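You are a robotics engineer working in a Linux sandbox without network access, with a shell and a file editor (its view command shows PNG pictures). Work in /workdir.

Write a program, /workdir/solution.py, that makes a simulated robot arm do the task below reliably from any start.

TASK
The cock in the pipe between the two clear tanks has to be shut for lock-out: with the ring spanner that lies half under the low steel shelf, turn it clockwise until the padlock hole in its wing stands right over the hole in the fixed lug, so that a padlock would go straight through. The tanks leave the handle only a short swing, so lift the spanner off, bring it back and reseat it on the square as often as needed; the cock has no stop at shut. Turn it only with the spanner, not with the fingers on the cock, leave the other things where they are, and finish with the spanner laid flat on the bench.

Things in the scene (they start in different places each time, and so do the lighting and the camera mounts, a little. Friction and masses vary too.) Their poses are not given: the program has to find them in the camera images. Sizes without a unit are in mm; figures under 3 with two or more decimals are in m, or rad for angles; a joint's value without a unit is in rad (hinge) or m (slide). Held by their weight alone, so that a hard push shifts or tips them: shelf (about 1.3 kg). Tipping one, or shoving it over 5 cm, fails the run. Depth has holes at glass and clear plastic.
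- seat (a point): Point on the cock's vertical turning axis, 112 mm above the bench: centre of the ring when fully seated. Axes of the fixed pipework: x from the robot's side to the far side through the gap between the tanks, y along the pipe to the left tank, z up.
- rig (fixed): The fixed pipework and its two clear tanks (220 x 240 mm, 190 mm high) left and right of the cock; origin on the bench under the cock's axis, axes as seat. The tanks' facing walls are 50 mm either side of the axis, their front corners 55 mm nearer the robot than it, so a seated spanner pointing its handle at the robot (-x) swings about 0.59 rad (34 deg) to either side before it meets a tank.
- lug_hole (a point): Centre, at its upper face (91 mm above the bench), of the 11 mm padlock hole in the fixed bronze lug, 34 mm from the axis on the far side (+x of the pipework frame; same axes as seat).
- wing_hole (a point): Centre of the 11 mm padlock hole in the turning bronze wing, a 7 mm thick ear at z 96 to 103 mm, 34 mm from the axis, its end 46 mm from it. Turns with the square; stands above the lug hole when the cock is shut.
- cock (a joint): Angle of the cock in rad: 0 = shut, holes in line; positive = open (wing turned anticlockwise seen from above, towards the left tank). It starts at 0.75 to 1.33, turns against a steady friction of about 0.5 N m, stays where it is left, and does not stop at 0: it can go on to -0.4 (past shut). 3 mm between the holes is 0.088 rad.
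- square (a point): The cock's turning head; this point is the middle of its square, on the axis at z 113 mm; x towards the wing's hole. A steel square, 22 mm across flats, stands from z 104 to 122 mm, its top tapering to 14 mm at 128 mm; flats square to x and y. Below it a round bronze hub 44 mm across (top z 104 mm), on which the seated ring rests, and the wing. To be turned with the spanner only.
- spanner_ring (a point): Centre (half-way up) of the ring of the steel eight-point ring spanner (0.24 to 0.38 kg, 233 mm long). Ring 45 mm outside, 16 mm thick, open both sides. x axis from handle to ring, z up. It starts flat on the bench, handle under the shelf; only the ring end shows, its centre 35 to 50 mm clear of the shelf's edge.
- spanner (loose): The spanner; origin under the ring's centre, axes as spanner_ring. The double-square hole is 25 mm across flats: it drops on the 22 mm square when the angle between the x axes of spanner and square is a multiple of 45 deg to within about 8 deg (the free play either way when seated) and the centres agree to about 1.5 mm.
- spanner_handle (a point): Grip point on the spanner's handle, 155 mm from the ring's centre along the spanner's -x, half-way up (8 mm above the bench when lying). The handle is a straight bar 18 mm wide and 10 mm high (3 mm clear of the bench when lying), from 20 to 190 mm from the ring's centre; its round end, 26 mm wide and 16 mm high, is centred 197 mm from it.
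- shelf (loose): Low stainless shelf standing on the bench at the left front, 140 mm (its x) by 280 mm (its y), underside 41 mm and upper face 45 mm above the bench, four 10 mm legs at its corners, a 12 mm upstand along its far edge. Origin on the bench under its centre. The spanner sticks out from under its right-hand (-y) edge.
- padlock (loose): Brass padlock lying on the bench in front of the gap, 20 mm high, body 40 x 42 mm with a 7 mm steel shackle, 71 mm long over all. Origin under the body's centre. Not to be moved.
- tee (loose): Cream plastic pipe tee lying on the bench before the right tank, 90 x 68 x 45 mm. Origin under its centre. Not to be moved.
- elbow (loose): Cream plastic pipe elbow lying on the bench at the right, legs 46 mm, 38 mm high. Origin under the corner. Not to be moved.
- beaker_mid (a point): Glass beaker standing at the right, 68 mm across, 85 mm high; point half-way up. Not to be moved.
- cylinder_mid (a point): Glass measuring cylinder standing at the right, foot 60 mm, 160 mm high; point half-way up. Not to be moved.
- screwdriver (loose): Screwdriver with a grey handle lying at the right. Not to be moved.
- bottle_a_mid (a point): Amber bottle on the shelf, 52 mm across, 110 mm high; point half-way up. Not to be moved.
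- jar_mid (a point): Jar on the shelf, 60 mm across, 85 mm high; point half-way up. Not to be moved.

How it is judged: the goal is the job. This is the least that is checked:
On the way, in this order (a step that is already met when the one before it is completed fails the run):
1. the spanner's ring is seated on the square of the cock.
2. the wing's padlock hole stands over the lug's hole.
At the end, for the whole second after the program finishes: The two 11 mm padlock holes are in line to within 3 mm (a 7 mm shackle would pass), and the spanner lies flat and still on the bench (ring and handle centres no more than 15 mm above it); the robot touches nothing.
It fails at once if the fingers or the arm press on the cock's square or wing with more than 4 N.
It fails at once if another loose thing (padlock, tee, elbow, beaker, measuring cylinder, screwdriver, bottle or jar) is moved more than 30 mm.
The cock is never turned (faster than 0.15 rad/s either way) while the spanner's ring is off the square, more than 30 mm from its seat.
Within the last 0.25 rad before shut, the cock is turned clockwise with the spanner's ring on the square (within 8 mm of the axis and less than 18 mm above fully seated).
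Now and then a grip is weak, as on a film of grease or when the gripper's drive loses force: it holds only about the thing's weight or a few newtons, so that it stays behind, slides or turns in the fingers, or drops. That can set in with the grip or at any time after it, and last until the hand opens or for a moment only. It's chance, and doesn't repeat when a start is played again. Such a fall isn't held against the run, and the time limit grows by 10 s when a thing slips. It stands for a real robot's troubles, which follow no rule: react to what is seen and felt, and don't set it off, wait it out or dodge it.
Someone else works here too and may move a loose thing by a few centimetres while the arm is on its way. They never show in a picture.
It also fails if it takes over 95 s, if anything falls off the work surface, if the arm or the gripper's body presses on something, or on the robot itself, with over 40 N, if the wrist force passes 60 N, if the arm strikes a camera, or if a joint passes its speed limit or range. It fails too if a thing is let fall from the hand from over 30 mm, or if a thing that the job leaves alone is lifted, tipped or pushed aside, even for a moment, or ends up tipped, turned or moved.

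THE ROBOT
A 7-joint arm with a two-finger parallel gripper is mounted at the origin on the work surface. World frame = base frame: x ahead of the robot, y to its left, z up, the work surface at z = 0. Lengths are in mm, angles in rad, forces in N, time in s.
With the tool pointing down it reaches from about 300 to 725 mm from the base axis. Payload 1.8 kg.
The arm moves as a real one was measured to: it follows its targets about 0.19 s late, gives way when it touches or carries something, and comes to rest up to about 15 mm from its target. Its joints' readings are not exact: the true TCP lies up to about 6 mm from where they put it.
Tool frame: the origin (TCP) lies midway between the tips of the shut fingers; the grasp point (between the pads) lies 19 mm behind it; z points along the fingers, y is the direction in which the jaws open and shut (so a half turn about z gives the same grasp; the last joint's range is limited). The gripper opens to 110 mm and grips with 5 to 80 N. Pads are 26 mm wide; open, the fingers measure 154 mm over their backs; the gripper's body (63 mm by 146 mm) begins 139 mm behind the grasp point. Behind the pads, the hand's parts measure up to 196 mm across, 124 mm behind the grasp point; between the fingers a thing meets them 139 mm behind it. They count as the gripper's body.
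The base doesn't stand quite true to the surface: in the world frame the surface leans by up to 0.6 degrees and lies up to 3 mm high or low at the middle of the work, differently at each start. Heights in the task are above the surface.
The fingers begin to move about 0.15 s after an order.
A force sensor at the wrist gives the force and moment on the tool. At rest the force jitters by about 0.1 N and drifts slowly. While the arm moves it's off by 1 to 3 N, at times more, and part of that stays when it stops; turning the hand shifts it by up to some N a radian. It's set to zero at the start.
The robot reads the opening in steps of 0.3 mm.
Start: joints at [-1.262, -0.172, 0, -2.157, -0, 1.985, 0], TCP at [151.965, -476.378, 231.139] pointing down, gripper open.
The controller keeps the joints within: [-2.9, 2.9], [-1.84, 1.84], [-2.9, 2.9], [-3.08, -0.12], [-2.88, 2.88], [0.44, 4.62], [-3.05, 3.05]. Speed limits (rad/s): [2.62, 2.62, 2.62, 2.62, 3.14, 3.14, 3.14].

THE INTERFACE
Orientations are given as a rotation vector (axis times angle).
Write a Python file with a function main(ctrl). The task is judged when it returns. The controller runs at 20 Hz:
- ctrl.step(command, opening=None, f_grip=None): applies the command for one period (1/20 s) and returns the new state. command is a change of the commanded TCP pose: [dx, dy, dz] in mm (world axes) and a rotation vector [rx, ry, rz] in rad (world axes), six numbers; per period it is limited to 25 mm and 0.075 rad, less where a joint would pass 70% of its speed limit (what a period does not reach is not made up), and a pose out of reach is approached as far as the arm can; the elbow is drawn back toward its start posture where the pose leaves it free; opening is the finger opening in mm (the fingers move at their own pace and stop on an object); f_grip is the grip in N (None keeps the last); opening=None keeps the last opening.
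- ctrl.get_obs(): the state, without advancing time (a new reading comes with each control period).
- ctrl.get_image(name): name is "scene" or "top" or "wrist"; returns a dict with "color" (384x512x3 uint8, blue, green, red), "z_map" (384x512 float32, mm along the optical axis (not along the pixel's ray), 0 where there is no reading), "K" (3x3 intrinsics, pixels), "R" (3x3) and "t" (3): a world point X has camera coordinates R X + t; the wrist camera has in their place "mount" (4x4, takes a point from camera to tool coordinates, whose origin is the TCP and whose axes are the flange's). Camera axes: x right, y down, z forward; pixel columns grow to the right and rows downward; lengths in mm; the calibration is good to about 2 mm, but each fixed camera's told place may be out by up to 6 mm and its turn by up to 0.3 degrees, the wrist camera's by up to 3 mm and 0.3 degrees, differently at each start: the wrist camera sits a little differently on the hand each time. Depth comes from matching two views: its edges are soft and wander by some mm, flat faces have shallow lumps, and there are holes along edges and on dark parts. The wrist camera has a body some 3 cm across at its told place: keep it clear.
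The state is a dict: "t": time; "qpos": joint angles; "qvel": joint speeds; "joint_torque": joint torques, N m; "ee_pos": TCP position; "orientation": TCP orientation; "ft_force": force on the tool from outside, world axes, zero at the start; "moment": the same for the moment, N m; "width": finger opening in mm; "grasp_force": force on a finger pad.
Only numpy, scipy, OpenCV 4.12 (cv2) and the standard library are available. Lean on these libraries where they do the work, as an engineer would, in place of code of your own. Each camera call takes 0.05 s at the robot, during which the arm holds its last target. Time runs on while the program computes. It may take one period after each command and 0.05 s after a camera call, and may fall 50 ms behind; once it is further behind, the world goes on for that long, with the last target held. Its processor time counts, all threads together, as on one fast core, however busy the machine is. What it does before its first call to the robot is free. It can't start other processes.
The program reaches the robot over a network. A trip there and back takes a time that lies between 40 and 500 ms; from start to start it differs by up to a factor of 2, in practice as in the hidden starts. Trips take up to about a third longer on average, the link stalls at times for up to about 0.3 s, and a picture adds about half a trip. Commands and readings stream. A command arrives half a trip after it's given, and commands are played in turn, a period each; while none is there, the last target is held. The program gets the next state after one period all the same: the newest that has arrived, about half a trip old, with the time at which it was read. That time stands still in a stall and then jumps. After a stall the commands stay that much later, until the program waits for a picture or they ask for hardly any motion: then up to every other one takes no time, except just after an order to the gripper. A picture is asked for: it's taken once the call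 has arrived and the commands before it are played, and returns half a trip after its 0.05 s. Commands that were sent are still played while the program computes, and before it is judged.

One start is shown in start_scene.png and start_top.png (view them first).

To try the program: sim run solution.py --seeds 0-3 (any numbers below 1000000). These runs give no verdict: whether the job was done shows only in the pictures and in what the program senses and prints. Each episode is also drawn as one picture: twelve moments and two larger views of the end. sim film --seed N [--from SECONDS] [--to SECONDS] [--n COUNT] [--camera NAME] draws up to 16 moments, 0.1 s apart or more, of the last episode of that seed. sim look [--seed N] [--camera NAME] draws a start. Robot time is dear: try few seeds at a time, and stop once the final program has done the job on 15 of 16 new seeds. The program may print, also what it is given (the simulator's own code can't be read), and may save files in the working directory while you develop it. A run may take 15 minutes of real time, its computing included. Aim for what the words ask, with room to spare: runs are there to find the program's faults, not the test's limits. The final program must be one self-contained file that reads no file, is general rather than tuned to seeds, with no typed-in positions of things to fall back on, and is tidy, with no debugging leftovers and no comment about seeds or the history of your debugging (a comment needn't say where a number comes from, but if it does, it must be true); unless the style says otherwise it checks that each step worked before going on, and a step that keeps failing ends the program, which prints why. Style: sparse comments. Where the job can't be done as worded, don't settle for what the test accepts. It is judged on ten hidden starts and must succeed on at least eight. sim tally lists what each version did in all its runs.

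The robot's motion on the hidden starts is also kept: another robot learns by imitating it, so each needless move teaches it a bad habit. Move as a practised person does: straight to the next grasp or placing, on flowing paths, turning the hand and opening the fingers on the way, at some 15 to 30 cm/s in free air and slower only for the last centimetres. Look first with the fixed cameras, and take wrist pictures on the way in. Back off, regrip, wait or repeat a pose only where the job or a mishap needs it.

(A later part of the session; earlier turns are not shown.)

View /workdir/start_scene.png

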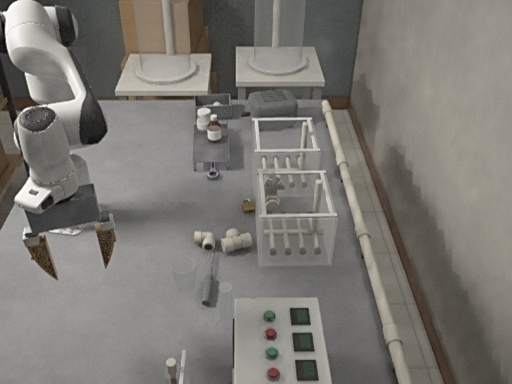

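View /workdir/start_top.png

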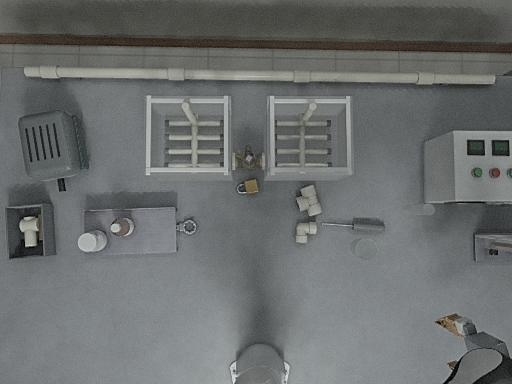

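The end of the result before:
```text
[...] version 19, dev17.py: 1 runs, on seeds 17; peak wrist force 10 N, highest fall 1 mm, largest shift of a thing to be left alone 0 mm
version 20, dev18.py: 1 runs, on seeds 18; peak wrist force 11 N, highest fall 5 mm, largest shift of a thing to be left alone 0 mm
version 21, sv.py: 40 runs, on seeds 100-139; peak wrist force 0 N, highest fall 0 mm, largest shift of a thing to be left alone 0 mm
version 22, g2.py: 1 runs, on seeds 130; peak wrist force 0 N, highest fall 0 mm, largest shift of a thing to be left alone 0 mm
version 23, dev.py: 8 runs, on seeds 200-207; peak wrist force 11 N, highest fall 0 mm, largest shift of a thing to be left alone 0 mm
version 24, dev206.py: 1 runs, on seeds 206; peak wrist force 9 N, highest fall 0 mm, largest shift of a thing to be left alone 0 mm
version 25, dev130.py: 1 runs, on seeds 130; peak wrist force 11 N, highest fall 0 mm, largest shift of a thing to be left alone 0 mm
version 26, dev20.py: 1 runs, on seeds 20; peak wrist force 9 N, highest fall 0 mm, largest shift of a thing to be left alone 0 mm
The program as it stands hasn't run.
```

```bash
cd /workdir && sed -n 350,715p solution.py
```

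```bash
cd /workdir && sim run solution.py --seeds 300-307
```

```text
            seen &= map_coordinates(nearest, uv.T[::-1], order=0) > z - (20 if lower else 9)
            if lower:
                seen &= np.sum(n * (view.eye - origin - arm), 1) > 25
            parts.append(np.c_[origin + arm, n, turns * np.cross(arm, n)[:, 2]][seen])
        e = np.vstack(parts)
        if len(e) < 40:
            return None
        uv = view.project(e[:, None, :3] + offsets[:, None] * e[:, None, 3:6])[0].astype(np.float32)
        profiles = [cv2.remap(c, uv, None, cv2.INTER_CUBIC, borderMode=cv2.BORDER_REPLICATE) for c in channels]
        contrast = np.sqrt(sum((np.roll(p, -4, 1) - np.roll(p, 4, 1)) ** 2 for p in profiles))
        strength = contrast / (contrast + 0.2)
        s = np.linspace(-1, 1, 17)
        moves = np.stack(np.meshgrid(s * span, s * span, s * turn), -1).reshape(-1, 3)
        index = np.clip(np.rint((moves @ e[:, [3, 4, 6]].T + 8) * 8).astype(int), 4, len(offsets) - 5)
        move = moves[np.argmax(strength[np.arange(len(e)), index].sum(1))]
        origin, angle = origin + [move[0], move[1], 0], angle + move[2]
    return origin, angle


def find_cock(view, origin, rig_yaw, wing_angles, ring, R_ring):
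    """The cock's axis (at bench level) and its wing angle from a wrist picture, or None."""
    local = (view.grid - ring) @ R_ring
    window = view.valid & (abs(local[..., 2] - 4) < 12) & (np.linalg.norm(local[..., :2], axis=-1) < 70)
    spanner = np.zeros(window.shape, np.uint8)
    spanner[window] = (spanner_outline(local[window]) < 2) & (local[window, 2] > -2)
    R = attitude(rig_yaw)
    points = (view.grid[view.valid & (cv2.dilate(spanner, np.ones((7, 7))) == 0)] - origin) @ R
    eye = (view.eye - origin) @ R
    level = points[(np.linalg.norm(points[:, :2], axis=1) < 42) & (abs(points[:, 2] - 103) < 9), 2]
    if len(level) < 100:
        return None
    counts, bins = np.histogram(level, np.arange(94, 112.1, 0.5))
    peak = bins[np.argmax(np.convolve(counts, np.ones(5), "same"))]
    lift = np.median(level[abs(level - peak) < 2.5]) - 103
    points, eye = points - lift * UP, eye - lift * UP
    sections = [(wing_outline, *section(points[::2], eye, 103, 97, 109, lambda q: np.hypot(*q.T) < 56)),
                (square_outline, *section(points, eye, 122, 118, 133, lambda q: np.hypot(*q.T) < 28)),
                (lug_outline, *section(points[::2], eye, 91, 82, 95, lambda q: (q[:, 0] > 28) & (abs(q[:, 1]) < 26)))]
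    sparse = [(outline, q[::8], solid[::8]) for outline, q, solid in sections]
    starts = [(x, y, a) for x in (-6, 0, 6) for y in (-6, 0, 6) for a in wing_angles]
    x = align(sections, min(starts, key=lambda x: np.sum(misfit(x, sparse, 3) ** 2)))
    _, q, solid = sections[0]
    q = (q - x[:2]) @ attitude(x[2])[:2, :2]
    ear = solid[(q[:, 0] > 25) & (wing_outline(q) < -1.5)]
    if len(ear) < 25 or ear.mean() < 0.4 or np.mean(misfit(x, sections, 1.2) ** 2) > 0.5:
        return None
    return snap_cock(view, origin + R @ [x[0], x[1], lift], rig_yaw, x[2])


# ---------------------------------------------------------------- motion

FLIP = np.diag([1.0, -1.0, -1.0])   # hand axes (x ahead, z up) to tool axes
LINKS = [(0, 333, 0), (0, 0, -1), (0, 316, 1), (82.5, 0, 1), (-82.5, 384, -1), (0, 0, 1), (88, 0, 1)]
MAX_JOINT_SPEED = 1.4
# Model of how the arm gives way, in N, m and rad; the position feedback takes up the rest.
JOINT_SPRING = np.diag([40.0, 30, 50, 25, 35, 25, 10])
FLANGE_SPRING = np.diag([400.0, 400, 400, 15, 15, 15])
JOINT_FRICTION = np.array([0, 0.95, 0, 0.72, 0.5, 0.66, 0.26])
TO_MM = np.repeat([1000.0, 1], 3)


def difference(a, b):
    """Translation and rotation vector from pose b to pose a."""
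    return np.r_[a[:3] - b[:3], rotvec(attitude(*a[3:]) @ attitude(*b[3:]).T)]


def jacobians(q, point):
    """Jacobians in m and rad of a point on the hand and of the flange."""
    R, p, axes, origins = np.eye(3), np.zeros(3), [], []
    for (a, d, twist), angle in zip(LINKS, q):
        ca, c, s = 1 - abs(twist), np.cos(angle), np.sin(angle)
        p = p + R @ [a, -d * twist, d * ca]
        R = R @ np.array([[c, -s, 0], [s * ca, c * ca, -twist], [s * twist, c * twist, ca]])
        axes.append(R[:, 2])
        origins.append(p)
    axes, origins = np.array(axes), np.array(origins)
    return [np.hstack([np.cross(axes, (x - origins) / 1000), axes]).T for x in (point, p + 107 * R[:, 2])]


class Arm:
    """Steers a point fixed in the hand along poses (x, y, z, yaw, pitch), offsetting friction and sag."""

    def __init__(self, ctrl):
        self.ctrl = ctrl
        self.obs = ctrl.get_obs()
        self.sent = self.hand()
        self.tip = np.zeros(3)
        self.pose = self.measured()
        self.trim, self.offset, self.rubbing = np.zeros(6), np.zeros(6), np.zeros(7)
        self.load = 0.0
        self.min_width = None   # set while something is held
        self.mind_force = False
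        self.weak = 0
        self.fresh, self.behind = True, False
        self.pace = np.zeros(5)
        self.forces = deque([self.obs["ft_force"][2]] * 12, maxlen=12)
        self.rebase()

    def hand(self):
        return np.array(self.obs["ee_pos"]), rot(self.obs["orientation"]) @ FLIP

    def measured(self):
        tcp, R = self.hand()
        return np.array([*(tcp + R @ self.tip), *angles(R)])

    def rebase(self):
        self.recent = deque([self.pose] * 3, maxlen=3)
        self.expected = self.pose.copy()

    def steer(self, tip):
        """Make another point of the hand the steered one, without moving."""
        lever = attitude(*self.pose[3:]) @ np.subtract(tip, self.tip)
        self.pose = self.pose + [*lever, 0, 0]
        for v in (self.trim, self.offset):
            v[:3] += np.cross(v[3:], lever)
        self.tip = np.array(tip, float)
        self.rebase()

    def feed_back(self, pose, gain, J):
        """Integrate the error against the lagged target, chiefly along axes that are nearly still."""
        tcp, R = self.hand()
        self.expected += 0.3 * (self.recent[0] - self.expected)
        self.recent.append(pose)
        error = np.r_[self.expected[:3] - tcp - R @ self.tip, rotvec(attitude(*self.expected[3:]) @ R.T)]
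        lead = np.maximum(abs(difference(pose, self.expected)), 0.3 * abs(J @ self.obs["qvel"]) * TO_MM)
        lead /= np.repeat([10, 0.04], 3)
        change = 1.6 * DT * self.fresh * gain * error / (1 + lead ** 2 + 0.1 * lead @ lead)
        limit = np.repeat([25, 0.12], 3)
        self.trim = np.clip(self.trim + change, -limit, limit)
        return change

    def feed_forward(self, joint_motion, J, flange):
        """Lead the target by what joint friction and the load will take."""
        self.rubbing = np.clip(self.rubbing + joint_motion / 0.005, -1, 1)
        torque = JOINT_FRICTION * self.rubbing + self.load * jacobians(self.obs["qpos"], self.obs["ee_pos"])[0][2]
        give = J @ np.linalg.solve(JOINT_SPRING + flange.T @ FLANGE_SPRING @ flange, torque) * TO_MM
        self.offset += 0.4 * (give - self.offset)

    def watch_grip(self):
        self.weak = self.weak + 1 if self.obs["grasp_force"] < WEAK else 0
        if self.min_width and self.obs["width"] < self.min_width:
            self.min_width = None
            raise Slip("the spanner has left the fingers")
        if self.min_width and self.mind_force and self.weak > 3:
            self.mind_force = False
            raise Slip("the grip has gone weak")

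    def step(self, pose, gain=1.0, opening=None, grip=None):
        """One period; gain weights the position feedback, by axis if it has six parts."""
        pose = np.array(pose, float)
        J, flange = jacobians(self.obs["qpos"], self.measured()[:3])
        inverse = np.linalg.pinv(J) / TO_MM
        change = self.feed_back(pose, gain, J)
        self.feed_forward(inverse @ (difference(pose, self.pose) + 2 * change), J, flange)
        extra = self.trim + self.offset
        R = rot(extra[3:]) @ attitude(*pose[3:])
        move, turn = pose[:3] + extra[:3] - R @ self.tip - self.sent[0], rotvec(R @ self.sent[1].T)
        share = 1 / max(1, np.linalg.norm(move) / 24, np.linalg.norm(turn) / 0.072,
                        abs(inverse @ np.r_[move, turn]).max() / (MAX_JOINT_SPEED * DT))
        self.sent = self.sent[0] + share * move, rot(share * turn) @ self.sent[1]
        self.behind = share < 0.6
        self.pace, self.pose = pose - self.pose, pose
        before = self.obs["t"]
        self.obs = self.ctrl.step(share * np.r_[move, turn], opening=opening, f_grip=grip)
        self.fresh = self.obs["t"] > before
        self.forces.append(self.obs["ft_force"][2])
        self.watch_grip()

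    def hold(self, seconds, **how):
        for _ in range(round(seconds / DT)):
            self.step(self.pose, **how)

    def move(self, *poses, speed=260.0, spin=1.1, end_speed=0.0, **how):
        """Follow the Bezier curve through these control poses with smooth speed changes."""
        def length(d):
            return np.linalg.norm(d * np.repeat([1, speed / spin], [3, 2]), axis=-1)

        curve = BPoly(np.array([self.pose, *poses], float)[:, None], [0, 1])
        u = np.linspace(0, 1, 120)
        s = np.r_[0, np.cumsum(length(np.diff(curve(u), axis=0)) + 1e-6)]
        accel, done = 2.2 * speed, 0.0
        v = min(speed, length(self.pace) / DT)
        while done < s[-1]:
            v = min(v + accel * DT, speed, np.sqrt(end_speed ** 2 + 1.4 * accel * (s[-1] - done)))
            done = min(done + v * DT, s[-1])
            self.step(curve(np.interp(done, s, u)), **how)
            for _ in range(5):
                if self.behind:
                    self.step(self.pose, **how)

    def settle(self, tolerance, seconds, **how):
        for _ in range(round(seconds / DT)):
            if np.linalg.norm((self.measured() - self.pose)[:2]) < tolerance:
                return
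            self.step(self.pose, **how)

    def force(self):
        return np.median(list(self.forces)[-3:])

    def lower(self, depth, speed, force, gain=(1, 1, 0, 1, 1, 1), patience=0):
        """Go down until the upward force has risen by this much for more than patience periods."""
        zero, floor = np.median(self.forces), self.pose[2] - depth
        for _ in range(int(depth / speed / DT) + patience + 18):
            blocked = self.force() - zero > force
            patience -= blocked
            if patience < 0 or (self.pose[2] == floor and self.measured()[2] < floor + 4):
                return
            z = self.pose[2] if blocked else max(floor, self.pose[2] - speed * DT)
            self.step([*self.pose[:2], z, *self.pose[3:]], np.array(gain))

    def relax(self, axes):
        """Take the measured pose as the target along these axes."""
        self.pose = self.pose.copy()
        self.pose[axes] = self.measured()[axes]
        self.rebase()

    def shut_fingers(self, grip):
        self.hold(0.3, gain=0, opening=0, grip=grip)
        for _ in range(30):
            width = self.obs["width"]
            self.hold(0.1, gain=0)
            if abs(self.obs["width"] - width) < 0.5 and (self.obs["grasp_force"] > 0.5 or width < 3):
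                break
        return self.obs["width"]

    def open_fingers(self, opening):
        self.min_width, self.mind_force, self.load = None, False, 0.0
        clear = min(self.obs["width"] + 8, opening - 2)
        for _ in range(30):
            self.step(self.pose, gain=0, opening=opening)
            if self.obs["width"] > clear:
                break

    def speed(self):
        twist = jacobians(self.obs["qpos"], self.obs["ee_pos"])[0] @ self.obs["qvel"]
        return np.linalg.norm(twist * np.repeat([1000, 200], 3))

    def look_from_above(self):
        image = self.ctrl.get_image("top")
        return View(image, image["R"], image["t"])

    def look(self, speed, **how):
        """A wrist picture, taken once the hand has slowed to this speed."""
        for _ in range(16):
            if self.speed() < speed and np.linalg.norm(self.expected - self.pose) < speed / 4:
                break
            self.step(self.pose, **how)
        t0, (p0, R0) = self.obs["t"], self.hand()
        image = self.ctrl.get_image("wrist")
        self.obs = self.ctrl.get_obs()
        p1, R1 = self.hand()
        share = 1 - PICTURE_AGE / max(self.obs["t"] - t0, PICTURE_AGE)
        tcp, R = p0 + share * (p1 - p0), rot(share * rotvec(R1 @ R0.T)) @ R0
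        self.rebase()
        camera = (R @ FLIP @ image["mount"][:3, :3]).T
        view = View(image, camera, -camera @ (tcp + R @ FLIP @ image["mount"][:3, 3]))
        return view, tcp, R


# ---------------------------------------------------------------- the job

class Job:
    def __init__(self, ctrl):
        self.arm = Arm(ctrl)
        self.angle = None       # of the cock, once seen
        self.droop = -LEAN      # pitch of the spanner in the hand
        self.slack_error = 0.0
        self.seated = self.shut = False

    def survey(self):
        for _ in range(TRIES):
            view = self.arm.look_from_above()
            self.bench = fit_bench(view, np.zeros(3))
            rig, shelf = find_rig(view, self.bench), find_shelf(view, self.bench)
            if rig and shelf:
                break
        else:
            raise Failure("the top camera does not show the tanks and the shelf")
        self.axis, self.rig_yaw = rig
        self.shelf, self.shelf_yaw = shelf
        origin, R = on_bench(self.bench, self.shelf + 42 * heading(self.shelf_yaw), self.shelf_yaw)
        x = search_spanner((view.points - origin) @ R, 55, [-0.2, 0, 0.2], 5)
        ring = origin + R @ [x[0], x[1], 8]
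        h = view.grid[..., 2] - plane_z(self.bench, view.grid)
        blocked = cv2.morphologyEx((~view.valid | (h > 9)).astype(np.uint8), cv2.MORPH_OPEN, np.ones((3, 3))) > 0
        floor = view.eye + view.rays * (-view.eye[2] / view.rays[..., 2:])
        things = np.where(view.valid[..., None], view.grid, floor)[blocked]
        self.things = cKDTree(things[np.linalg.norm(things[:, :2] - ring[:2], axis=1) > 40, :2])
        return ring, R

    def room(self, xy):
        return np.minimum(self.things.query(xy, distance_upper_bound=150)[0], 150)

    def in_rig(self, points):
        return (points - self.axis) @ attitude(self.rig_yaw)

    def height(self, points):
        return points[..., 2] - plane_z(self.bench, points)

    def sight_spanner(self, ring, R):
        """Look for the spanner near where it should be: on the bench, else at any slope."""
        view, tcp, _ = self.arm.look(60)
        self.bench = fit_bench(view, self.bench)
        if self.angle is None:
            self.axis[2] = plane_z(self.bench, self.axis) + 2
        found = find_spanner(view, *on_bench(self.bench, ring, angles(R)[0]), 75, np.linspace(-0.4, 0.4, 11))
        if found:
            return view, found
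        p = view.points[::2]
        height, rig, shelf = self.height(p), self.in_rig(p), (p - self.shelf) @ attitude(self.shelf_yaw)
        loose = ((height > 8) & (height < 140) & (p[:, 2] < tcp[2] - 10) & (p[:, 0] > 150)
                 & ((rig[:, 0] < -60) | ((abs(rig[:, 1]) < 45) & (rig[:, 0] < -25)))
                 & ((shelf[:, 0] > 10) | (abs(shelf[:, 1]) > 85))
                 & (np.linalg.norm((p - ring + GRIP_AT * R[:, 0])[:, :2], axis=1) < 260))
        for frame in find_bars(p[loose]):
            found = find_spanner(view, *frame, 160, [0, np.pi])
            if found:
                break
        return view, found

    def hunt_spanner(self, ring, R):
        """The same, looking from higher up if need be."""
        view, found = self.sight_spanner(ring, R)
        for back, turn in ((125, 0), (260, -0.8)):
            if not found:
                spot = self.axis - back * heading(self.rig_yaw) + 260 * UP
                self.arm.move([*self.arm.pose[:2], spot[2] + 40, *self.arm.pose[3:]],
                              [*spot, self.rig_yaw + turn, 0], opening=100)
                view, found = self.sight_spanner(ring, R)
        if not found:
            raise Failure("the spanner is not to be seen")
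        return view, *found

    def clearance_from_shelf(self, view, ring, R):
        """How far behind the ring the shelf begins to cover the spanner."""
        p = (view.points - ring) @ R
        shelf = (view.points - self.shelf) @ attitude(self.shelf_yaw)
        flat = (abs(p[:, 2] - 37) < 5) & (abs(p[:, 1]) < 16) & (p[:, 0] < 0) & (shelf[:, 0] < 50)
        if flat.sum() > 80:
            return -np.percentile(p[flat, 0], 97)
        return np.inf

    @staticmethod
    def ring_grip(ring, R):
        return np.array([*(ring - 2 * UP), angles(R)[0], 0])

    @staticmethod
    def handle_grip(ring, R, at=GRIP_AT):
        yaw, pitch = angles(R)
        return np.array([*(ring - R @ [at, 0, 7]), yaw, min(pitch + LEAN, 0.62)])

    def fingers_fit(self, view, grip):
        """Whether the open fingers have room beside the handle and keep off the tanks."""
        R = attitude(*grip[3:])
        steps = cv2.morphologyEx(view.depth, cv2.MORPH_GRADIENT, np.ones((3, 3)))
        points = view.grid[view.valid & (steps < 5)]
        p = (points[self.height(points) > 7] - grip[:3]) @ R
        beside = (abs(p[:, 0]) < 17) & (abs(abs(p[:, 1]) - 24) < 7) & (abs(p[:, 2] - 15) < 14)
        backs = np.array([[12, side * y, z] for side in (-1, 1) for y, z in ((22, 0), (64, 60), (64, 90))])
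        x, y, z = self.in_rig(grip[:3] + backs @ R.T).T
        return beside.sum() < 60 and not np.any((x > -59) & (abs(y) > 46) & (z < 200))

    def approach(self, grip, opening):
        """Come to 55 mm over a grip, from wherever the hand is."""
        arm = self.arm
        start, goal = arm.pose, grip + [0, 0, 55, 0, 0]
```

```text
seed 300: ran (32.58 s, 1.24 s of it while the program computed)
  peaks (forces smoothed over 0.04 s; joint_speed as a share of its limit): {'wrist_N': 9.94, 'joint_speed': 0.45}
  printed:
    shut: the holes are 0.4 mm apart and the spanner lies on the bench
seed 301: ran (32.53 s, 0.92 s of it while the program computed)
  peaks (forces smoothed over 0.04 s; joint_speed as a share of its limit): {'wrist_N': 12.84, 'joint_speed': 0.45}
  printed:
    shut: the holes are 0.4 mm apart and the spanner lies on the bench
seed 302: ran (32.08 s, 0.73 s of it while the program computed)
  peaks (forces smoothed over 0.04 s; joint_speed as a share of its limit): {'wrist_N': 8.0, 'joint_speed': 0.44}
  printed:
    shut: the holes are 0.7 mm apart and the spanner lies on the bench
seed 303: ran (32.42 s, 0.94 s of it while the program computed)
  peaks (forces smoothed over 0.04 s; joint_speed as a share of its limit): {'wrist_N': 9.77, 'joint_speed': 0.44}
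  printed:
    shut: the holes are 0.3 mm apart and the spanner lies on the bench
seed 304: ran (32.15 s, 0.82 s of it while the program computed)
  peaks (forces smoothed over 0.04 s; joint_speed as a share of its limit): {'wrist_N': 9.7, 'joint_speed': 0.44}
  printed:
    shut: the holes are 0.6 mm apart and the spanner lies on the bench
seed 305: ran (32.31 s, 0.73 s of it while the program computed)
  peaks (forces smoothed over 0.04 s; joint_speed as a share of its limit): {'wrist_N': 7.43, 'joint_speed': 0.45}
  printed:
    shut: the holes are 0.6 mm apart and the spanner lies on the bench
seed 306: ran (31.77 s, 0.72 s of it while the program computed)
  peaks (forces smoothed over 0.04 s; joint_speed as a share of its limit): {'wrist_N': 10.22, 'joint_speed': 0.46}
  printed:
    shut: the holes are 0.4 mm apart and the spanner lies on the bench
seed 307: ran (30.84 s, 0.87 s of it while the program computed)
  peaks (forces smoothed over 0.04 s; joint_speed as a share of its limit): {'wrist_N': 8.96, 'joint_speed': 0.45}
  printed:
    shut: the holes are 0.3 mm apart and the spanner lies on the bench
seed 300 drawn, picture: /workdir/pics/film_91_300.png
seed 301 drawn, picture: /workdir/pics/film_91_301.png
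seed 302 drawn, picture: /workdir/pics/film_91_302.png
seed 303 drawn, picture: /workdir/pics/film_91_303.png
seed 304 drawn, picture: /workdir/pics/film_91_304.png
seed 305 drawn, picture: /workdir/pics/film_91_305.png
seed 306 drawn, picture: /workdir/pics/film_91_306.png
seed 307 drawn, picture: /workdir/pics/film_91_307.png
8 run
```

View /workdir/pics/film_91_301.png

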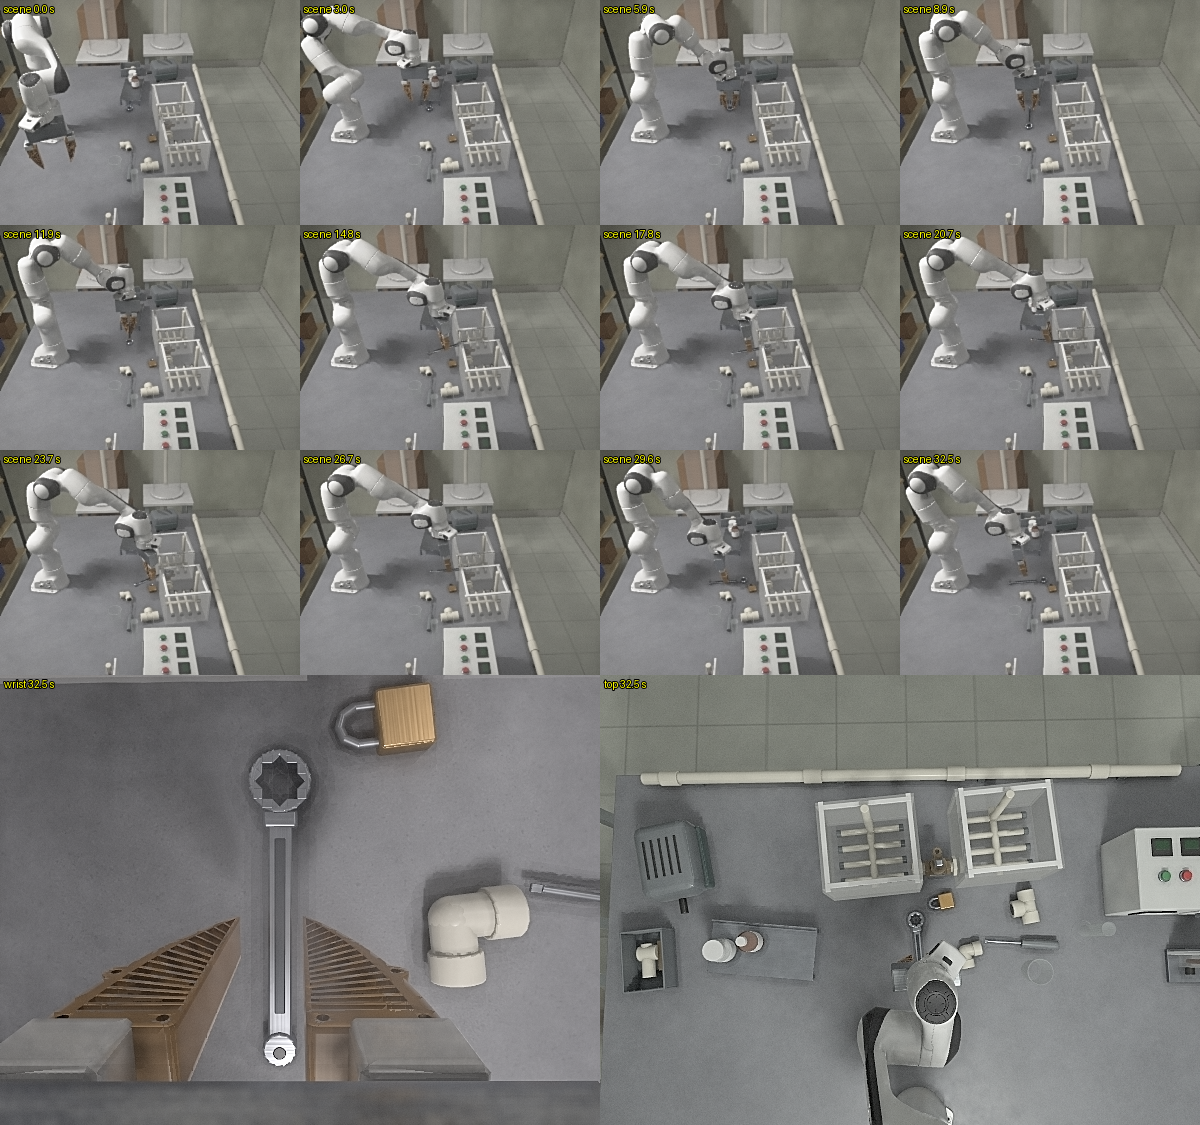

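```bash
cd /workdir && sim run solution.py --seeds 308-315; sim tally | tail -4
```

```text
seed 308: ran (31.0 s, 0.69 s of it while the program computed)
  peaks (forces smoothed over 0.04 s; joint_speed as a share of its limit): {'wrist_N': 8.55, 'joint_speed': 0.45}
  printed:
    shut: the holes are 0.7 mm apart and the spanner lies on the bench
seed 309: ran (31.71 s, 0.85 s of it while the program computed)
  peaks (forces smoothed over 0.04 s; joint_speed as a share of its limit): {'wrist_N': 10.84, 'joint_speed': 0.45}
  printed:
    shut: the holes are 0.5 mm apart and the spanner lies on the bench
seed 310: ran (31.92 s, 0.71 s of it while the program computed)
  peaks (forces smoothed over 0.04 s; joint_speed as a share of its limit): {'wrist_N': 9.43, 'joint_speed': 0.44}
  printed:
    shut: the holes are 0.6 mm apart and the spanner lies on the bench
seed 311: ran (31.04 s, 0.82 s of it while the program computed)
  peaks (forces smoothed over 0.04 s; joint_speed as a share of its limit): {'wrist_N': 9.5, 'joint_speed': 0.46}
  printed:
    shut: the holes are 0.7 mm apart and the spanner lies on the bench
seed 312: ran (32.02 s, 0.88 s of it while the program computed)
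  peaks (forces smoothed over 0.04 s; joint_speed as a share of its limit): {'wrist_N': 10.11, 'joint_speed': 0.45}
  printed:
    shut: the holes are 0.9 mm apart and the spanner lies on the bench
seed 313: ran (36.21 s, 0.78 s of it while the program computed)
  peaks (forces smoothed over 0.04 s; joint_speed as a share of its limit): {'wrist_N': 10.71, 'joint_speed': 0.46}
  printed:
    the grip has gone weak: taking a new grip
    shut: the holes are 0.5 mm apart and the spanner lies on the bench
seed 314: ran (36.95 s, 0.97 s of it while the program computed)
  peaks (forces smoothed over 0.04 s; joint_speed as a share of its limit): {'wrist_N': 7.16, 'joint_speed': 0.44}
  printed:
    the spanner has left the fingers: taking a new grip
    shut: the holes are 0.3 mm apart and the spanner lies on the bench
seed 315: ran (31.43 s, 0.68 s of it while the program computed)
  peaks (forces smoothed over 0.04 s; joint_speed as a share of its limit): {'wrist_N': 7.75, 'joint_speed': 0.45}
  printed:
    shut: the holes are 0.7 mm apart and the spanner lies on the bench
seed 308 drawn, picture: /workdir/pics/film_99_308.png
seed 309 drawn, picture: /workdir/pics/film_99_309.png
seed 310 drawn, picture: /workdir/pics/film_99_310.png
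seed 311 drawn, picture: /workdir/pics/film_99_311.png
seed 312 drawn, picture: /workdir/pics/film_99_312.png
seed 313 drawn, picture: /workdir/pics/film_99_313.png
seed 314 drawn, picture: /workdir/pics/film_99_314.png
seed 315 drawn, picture: /workdir/pics/film_99_315.png
8 run
version 24, dev206.py: 1 runs, on seeds 206; peak wrist force 9 N, highest fall 0 mm, largest shift of a thing to be left alone 0 mm
version 25, dev130.py: 1 runs, on seeds 130; peak wrist force 11 N, highest fall 0 mm, largest shift of a thing to be left alone 0 mm
version 26, dev20.py: 1 runs, on seeds 20; peak wrist force 9 N, highest fall 0 mm, largest shift of a thing to be left alone 0 mm
version 27, solution.py as it stands: 16 runs, on seeds 300-315; peak wrist force 13 N, highest fall 0 mm, largest shift of a thing to be left alone 0 mm
```

View /workdir/pics/film_99_314.png

View /workdir/pics/film_99_313.png

```bash
cd /workdir && python3 -c "
import cv2,glob,numpy as np
fs=sorted(glob.glob('pics/film_9[19]_3*.png'),key=lambda f:f[-7:])
ims=[]
for f in fs:
    i=cv2.imread(f); c=i[790:990,840:1040]; c=cv2.resize(c,(360,360),interpolation=cv2.INTER_CUBIC); cv2.putText(c,f[-7:-4],(5,20),0,0.7,(0,255,255),2); ims.append(c)
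cv2.imwrite('ends.png',np.vstack([np.hstack(ims[i:i+4]) for i in range(0,16,4)]))"; sim tally | head -5
```

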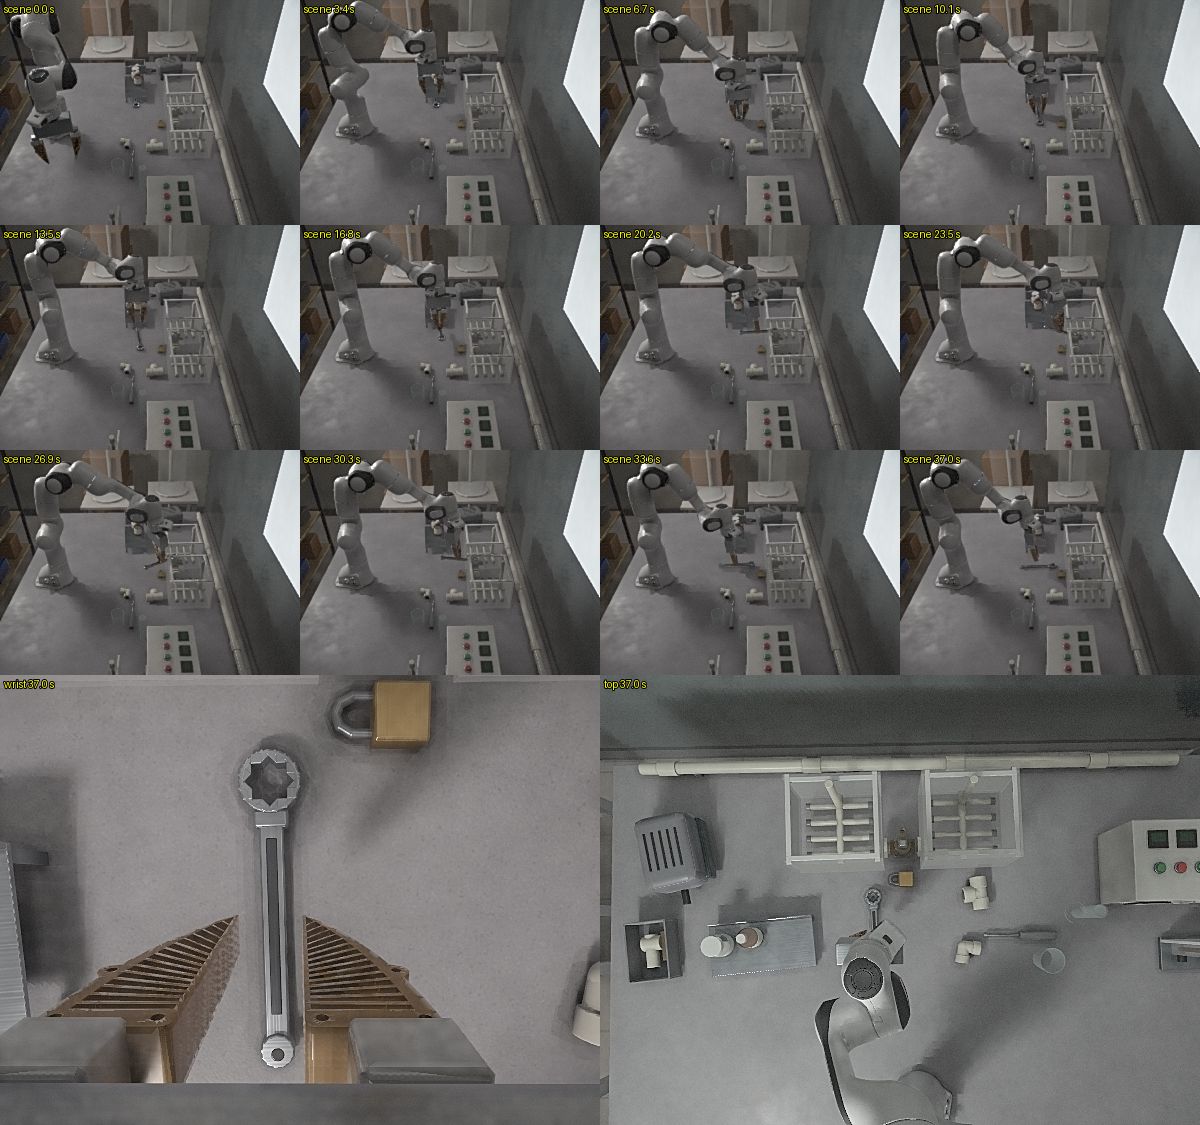

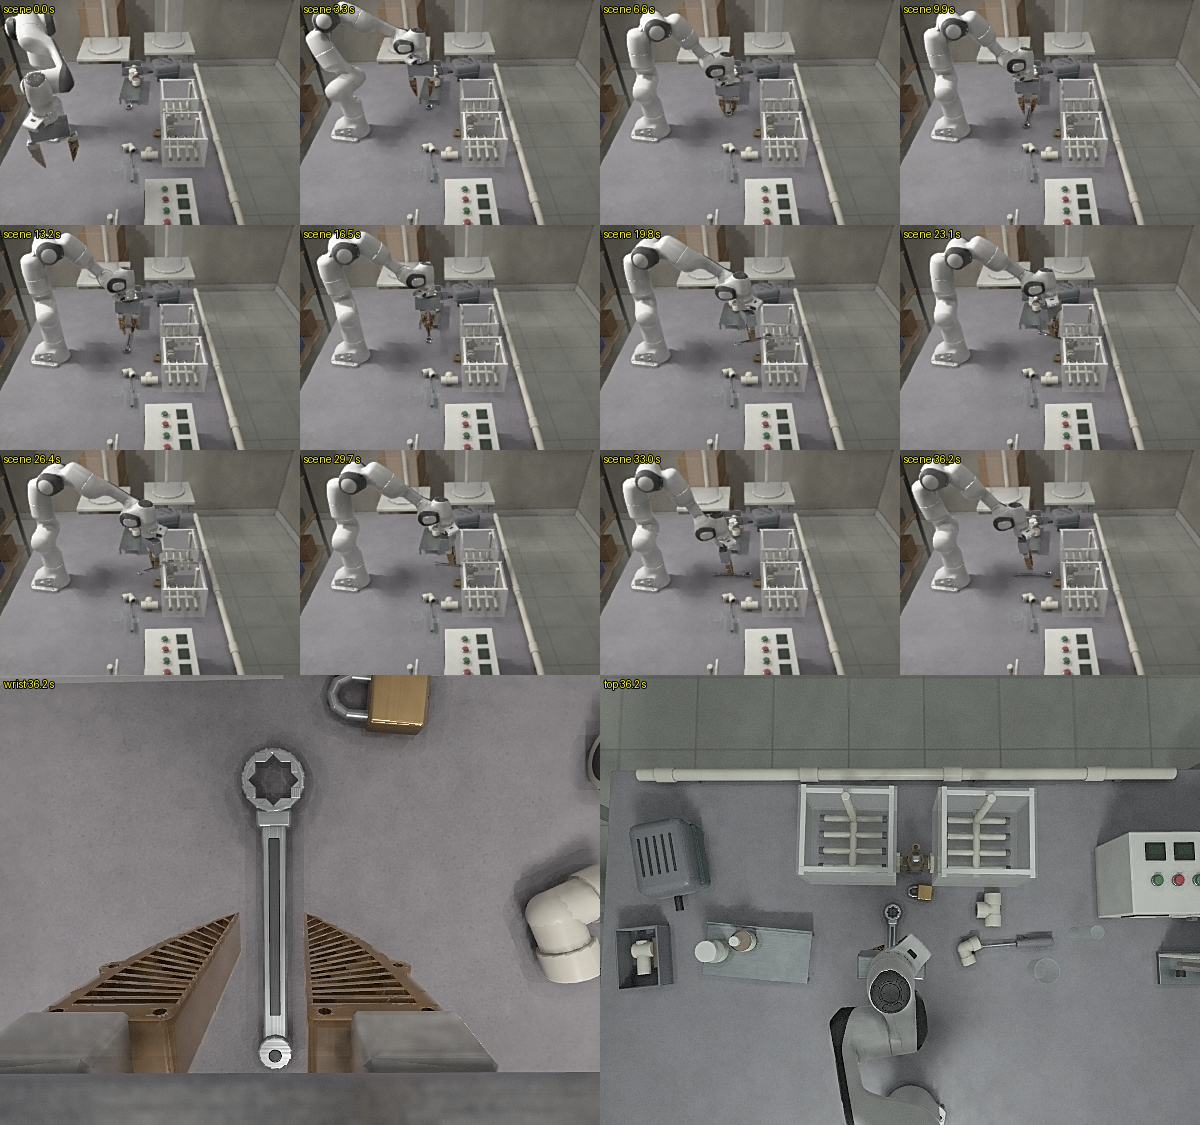

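```text
versions 1-15: 26 runs
version 16, dev15.py: 1 runs, on seeds 15; peak wrist force 7 N, highest fall 0 mm, largest shift of a thing to be left alone 0 mm
version 17, dev19.py: 1 runs, on seeds 19; peak wrist force 7 N, highest fall 3 mm, largest shift of a thing to be left alone 0 mm
version 18, dev16.py: 1 runs, on seeds 16; peak wrist force 8 N, highest fall 0 mm, largest shift of a thing to be left alone 0 mm
version 19, dev17.py: 1 runs, on seeds 17; peak wrist force 10 N, highest fall 1 mm, largest shift of a thing to be left alone 0 mm
```

View /workdir/ends.png

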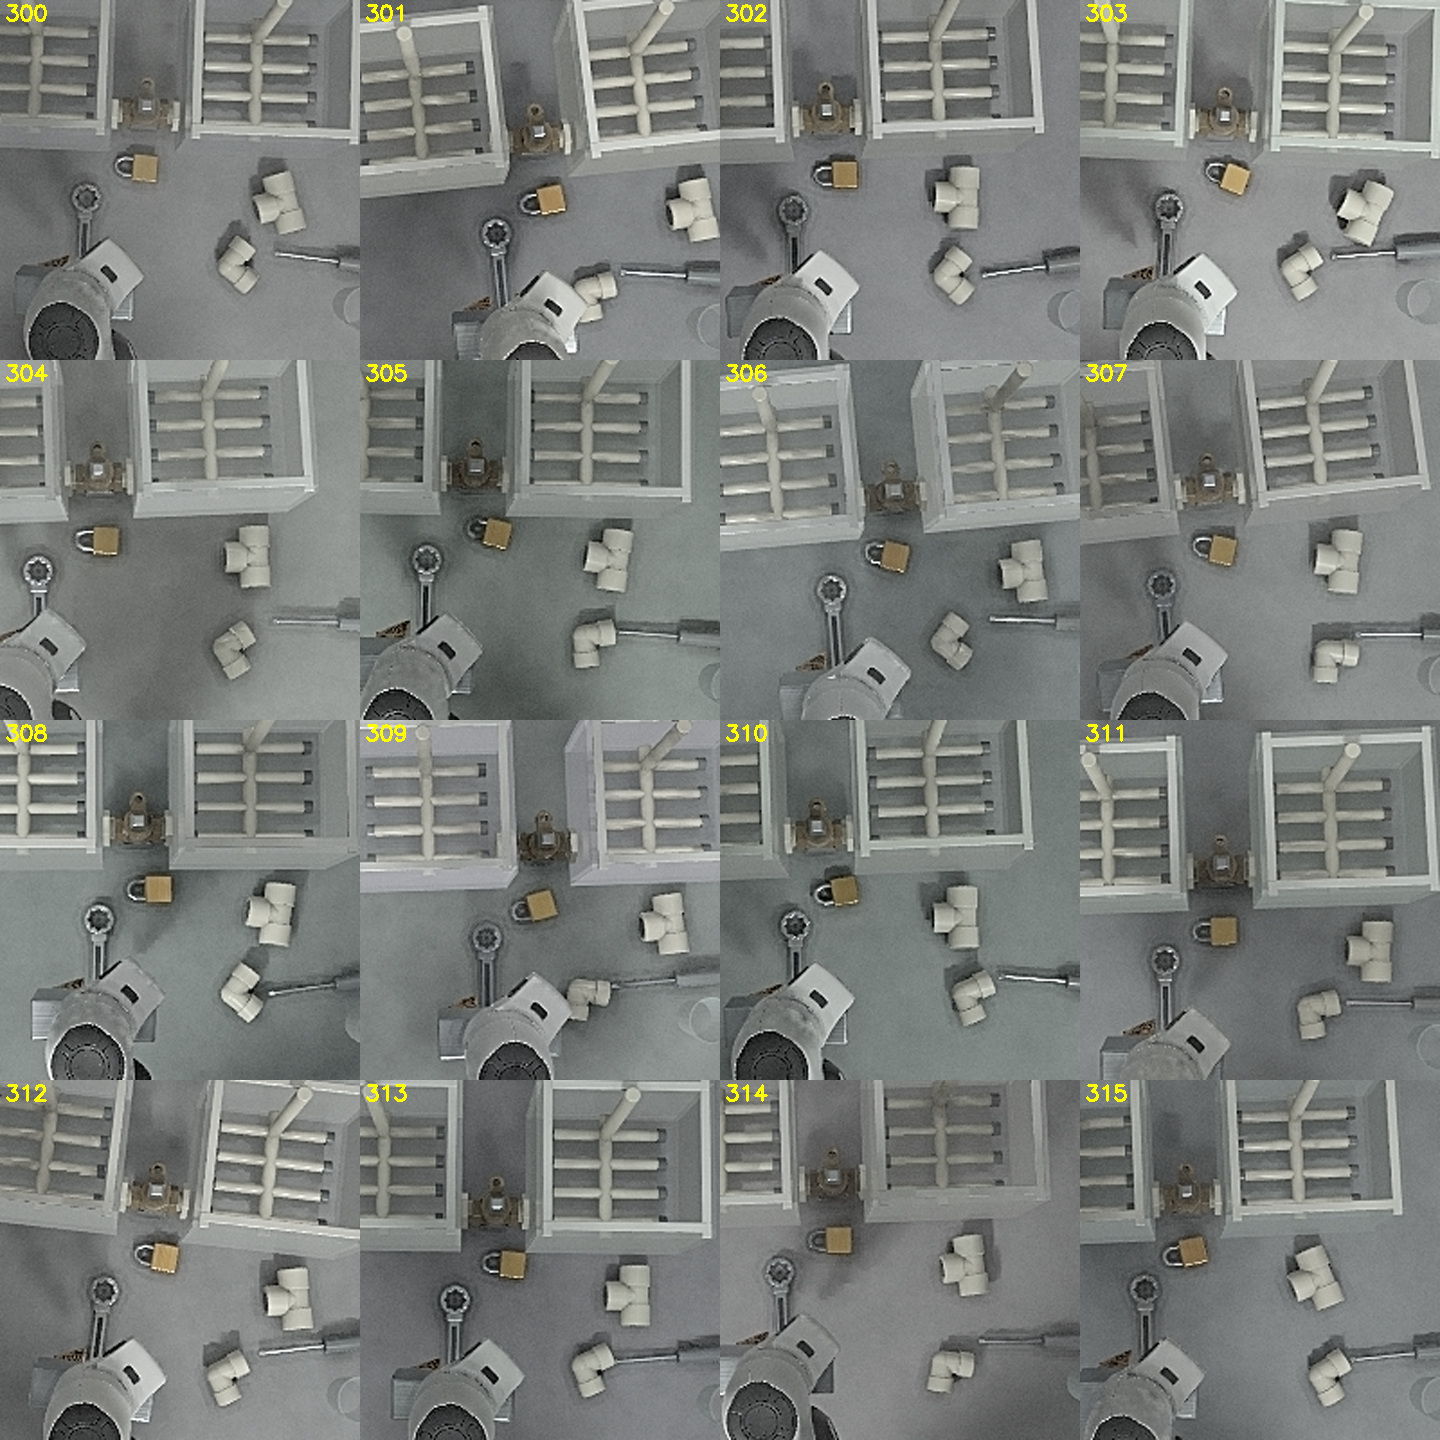

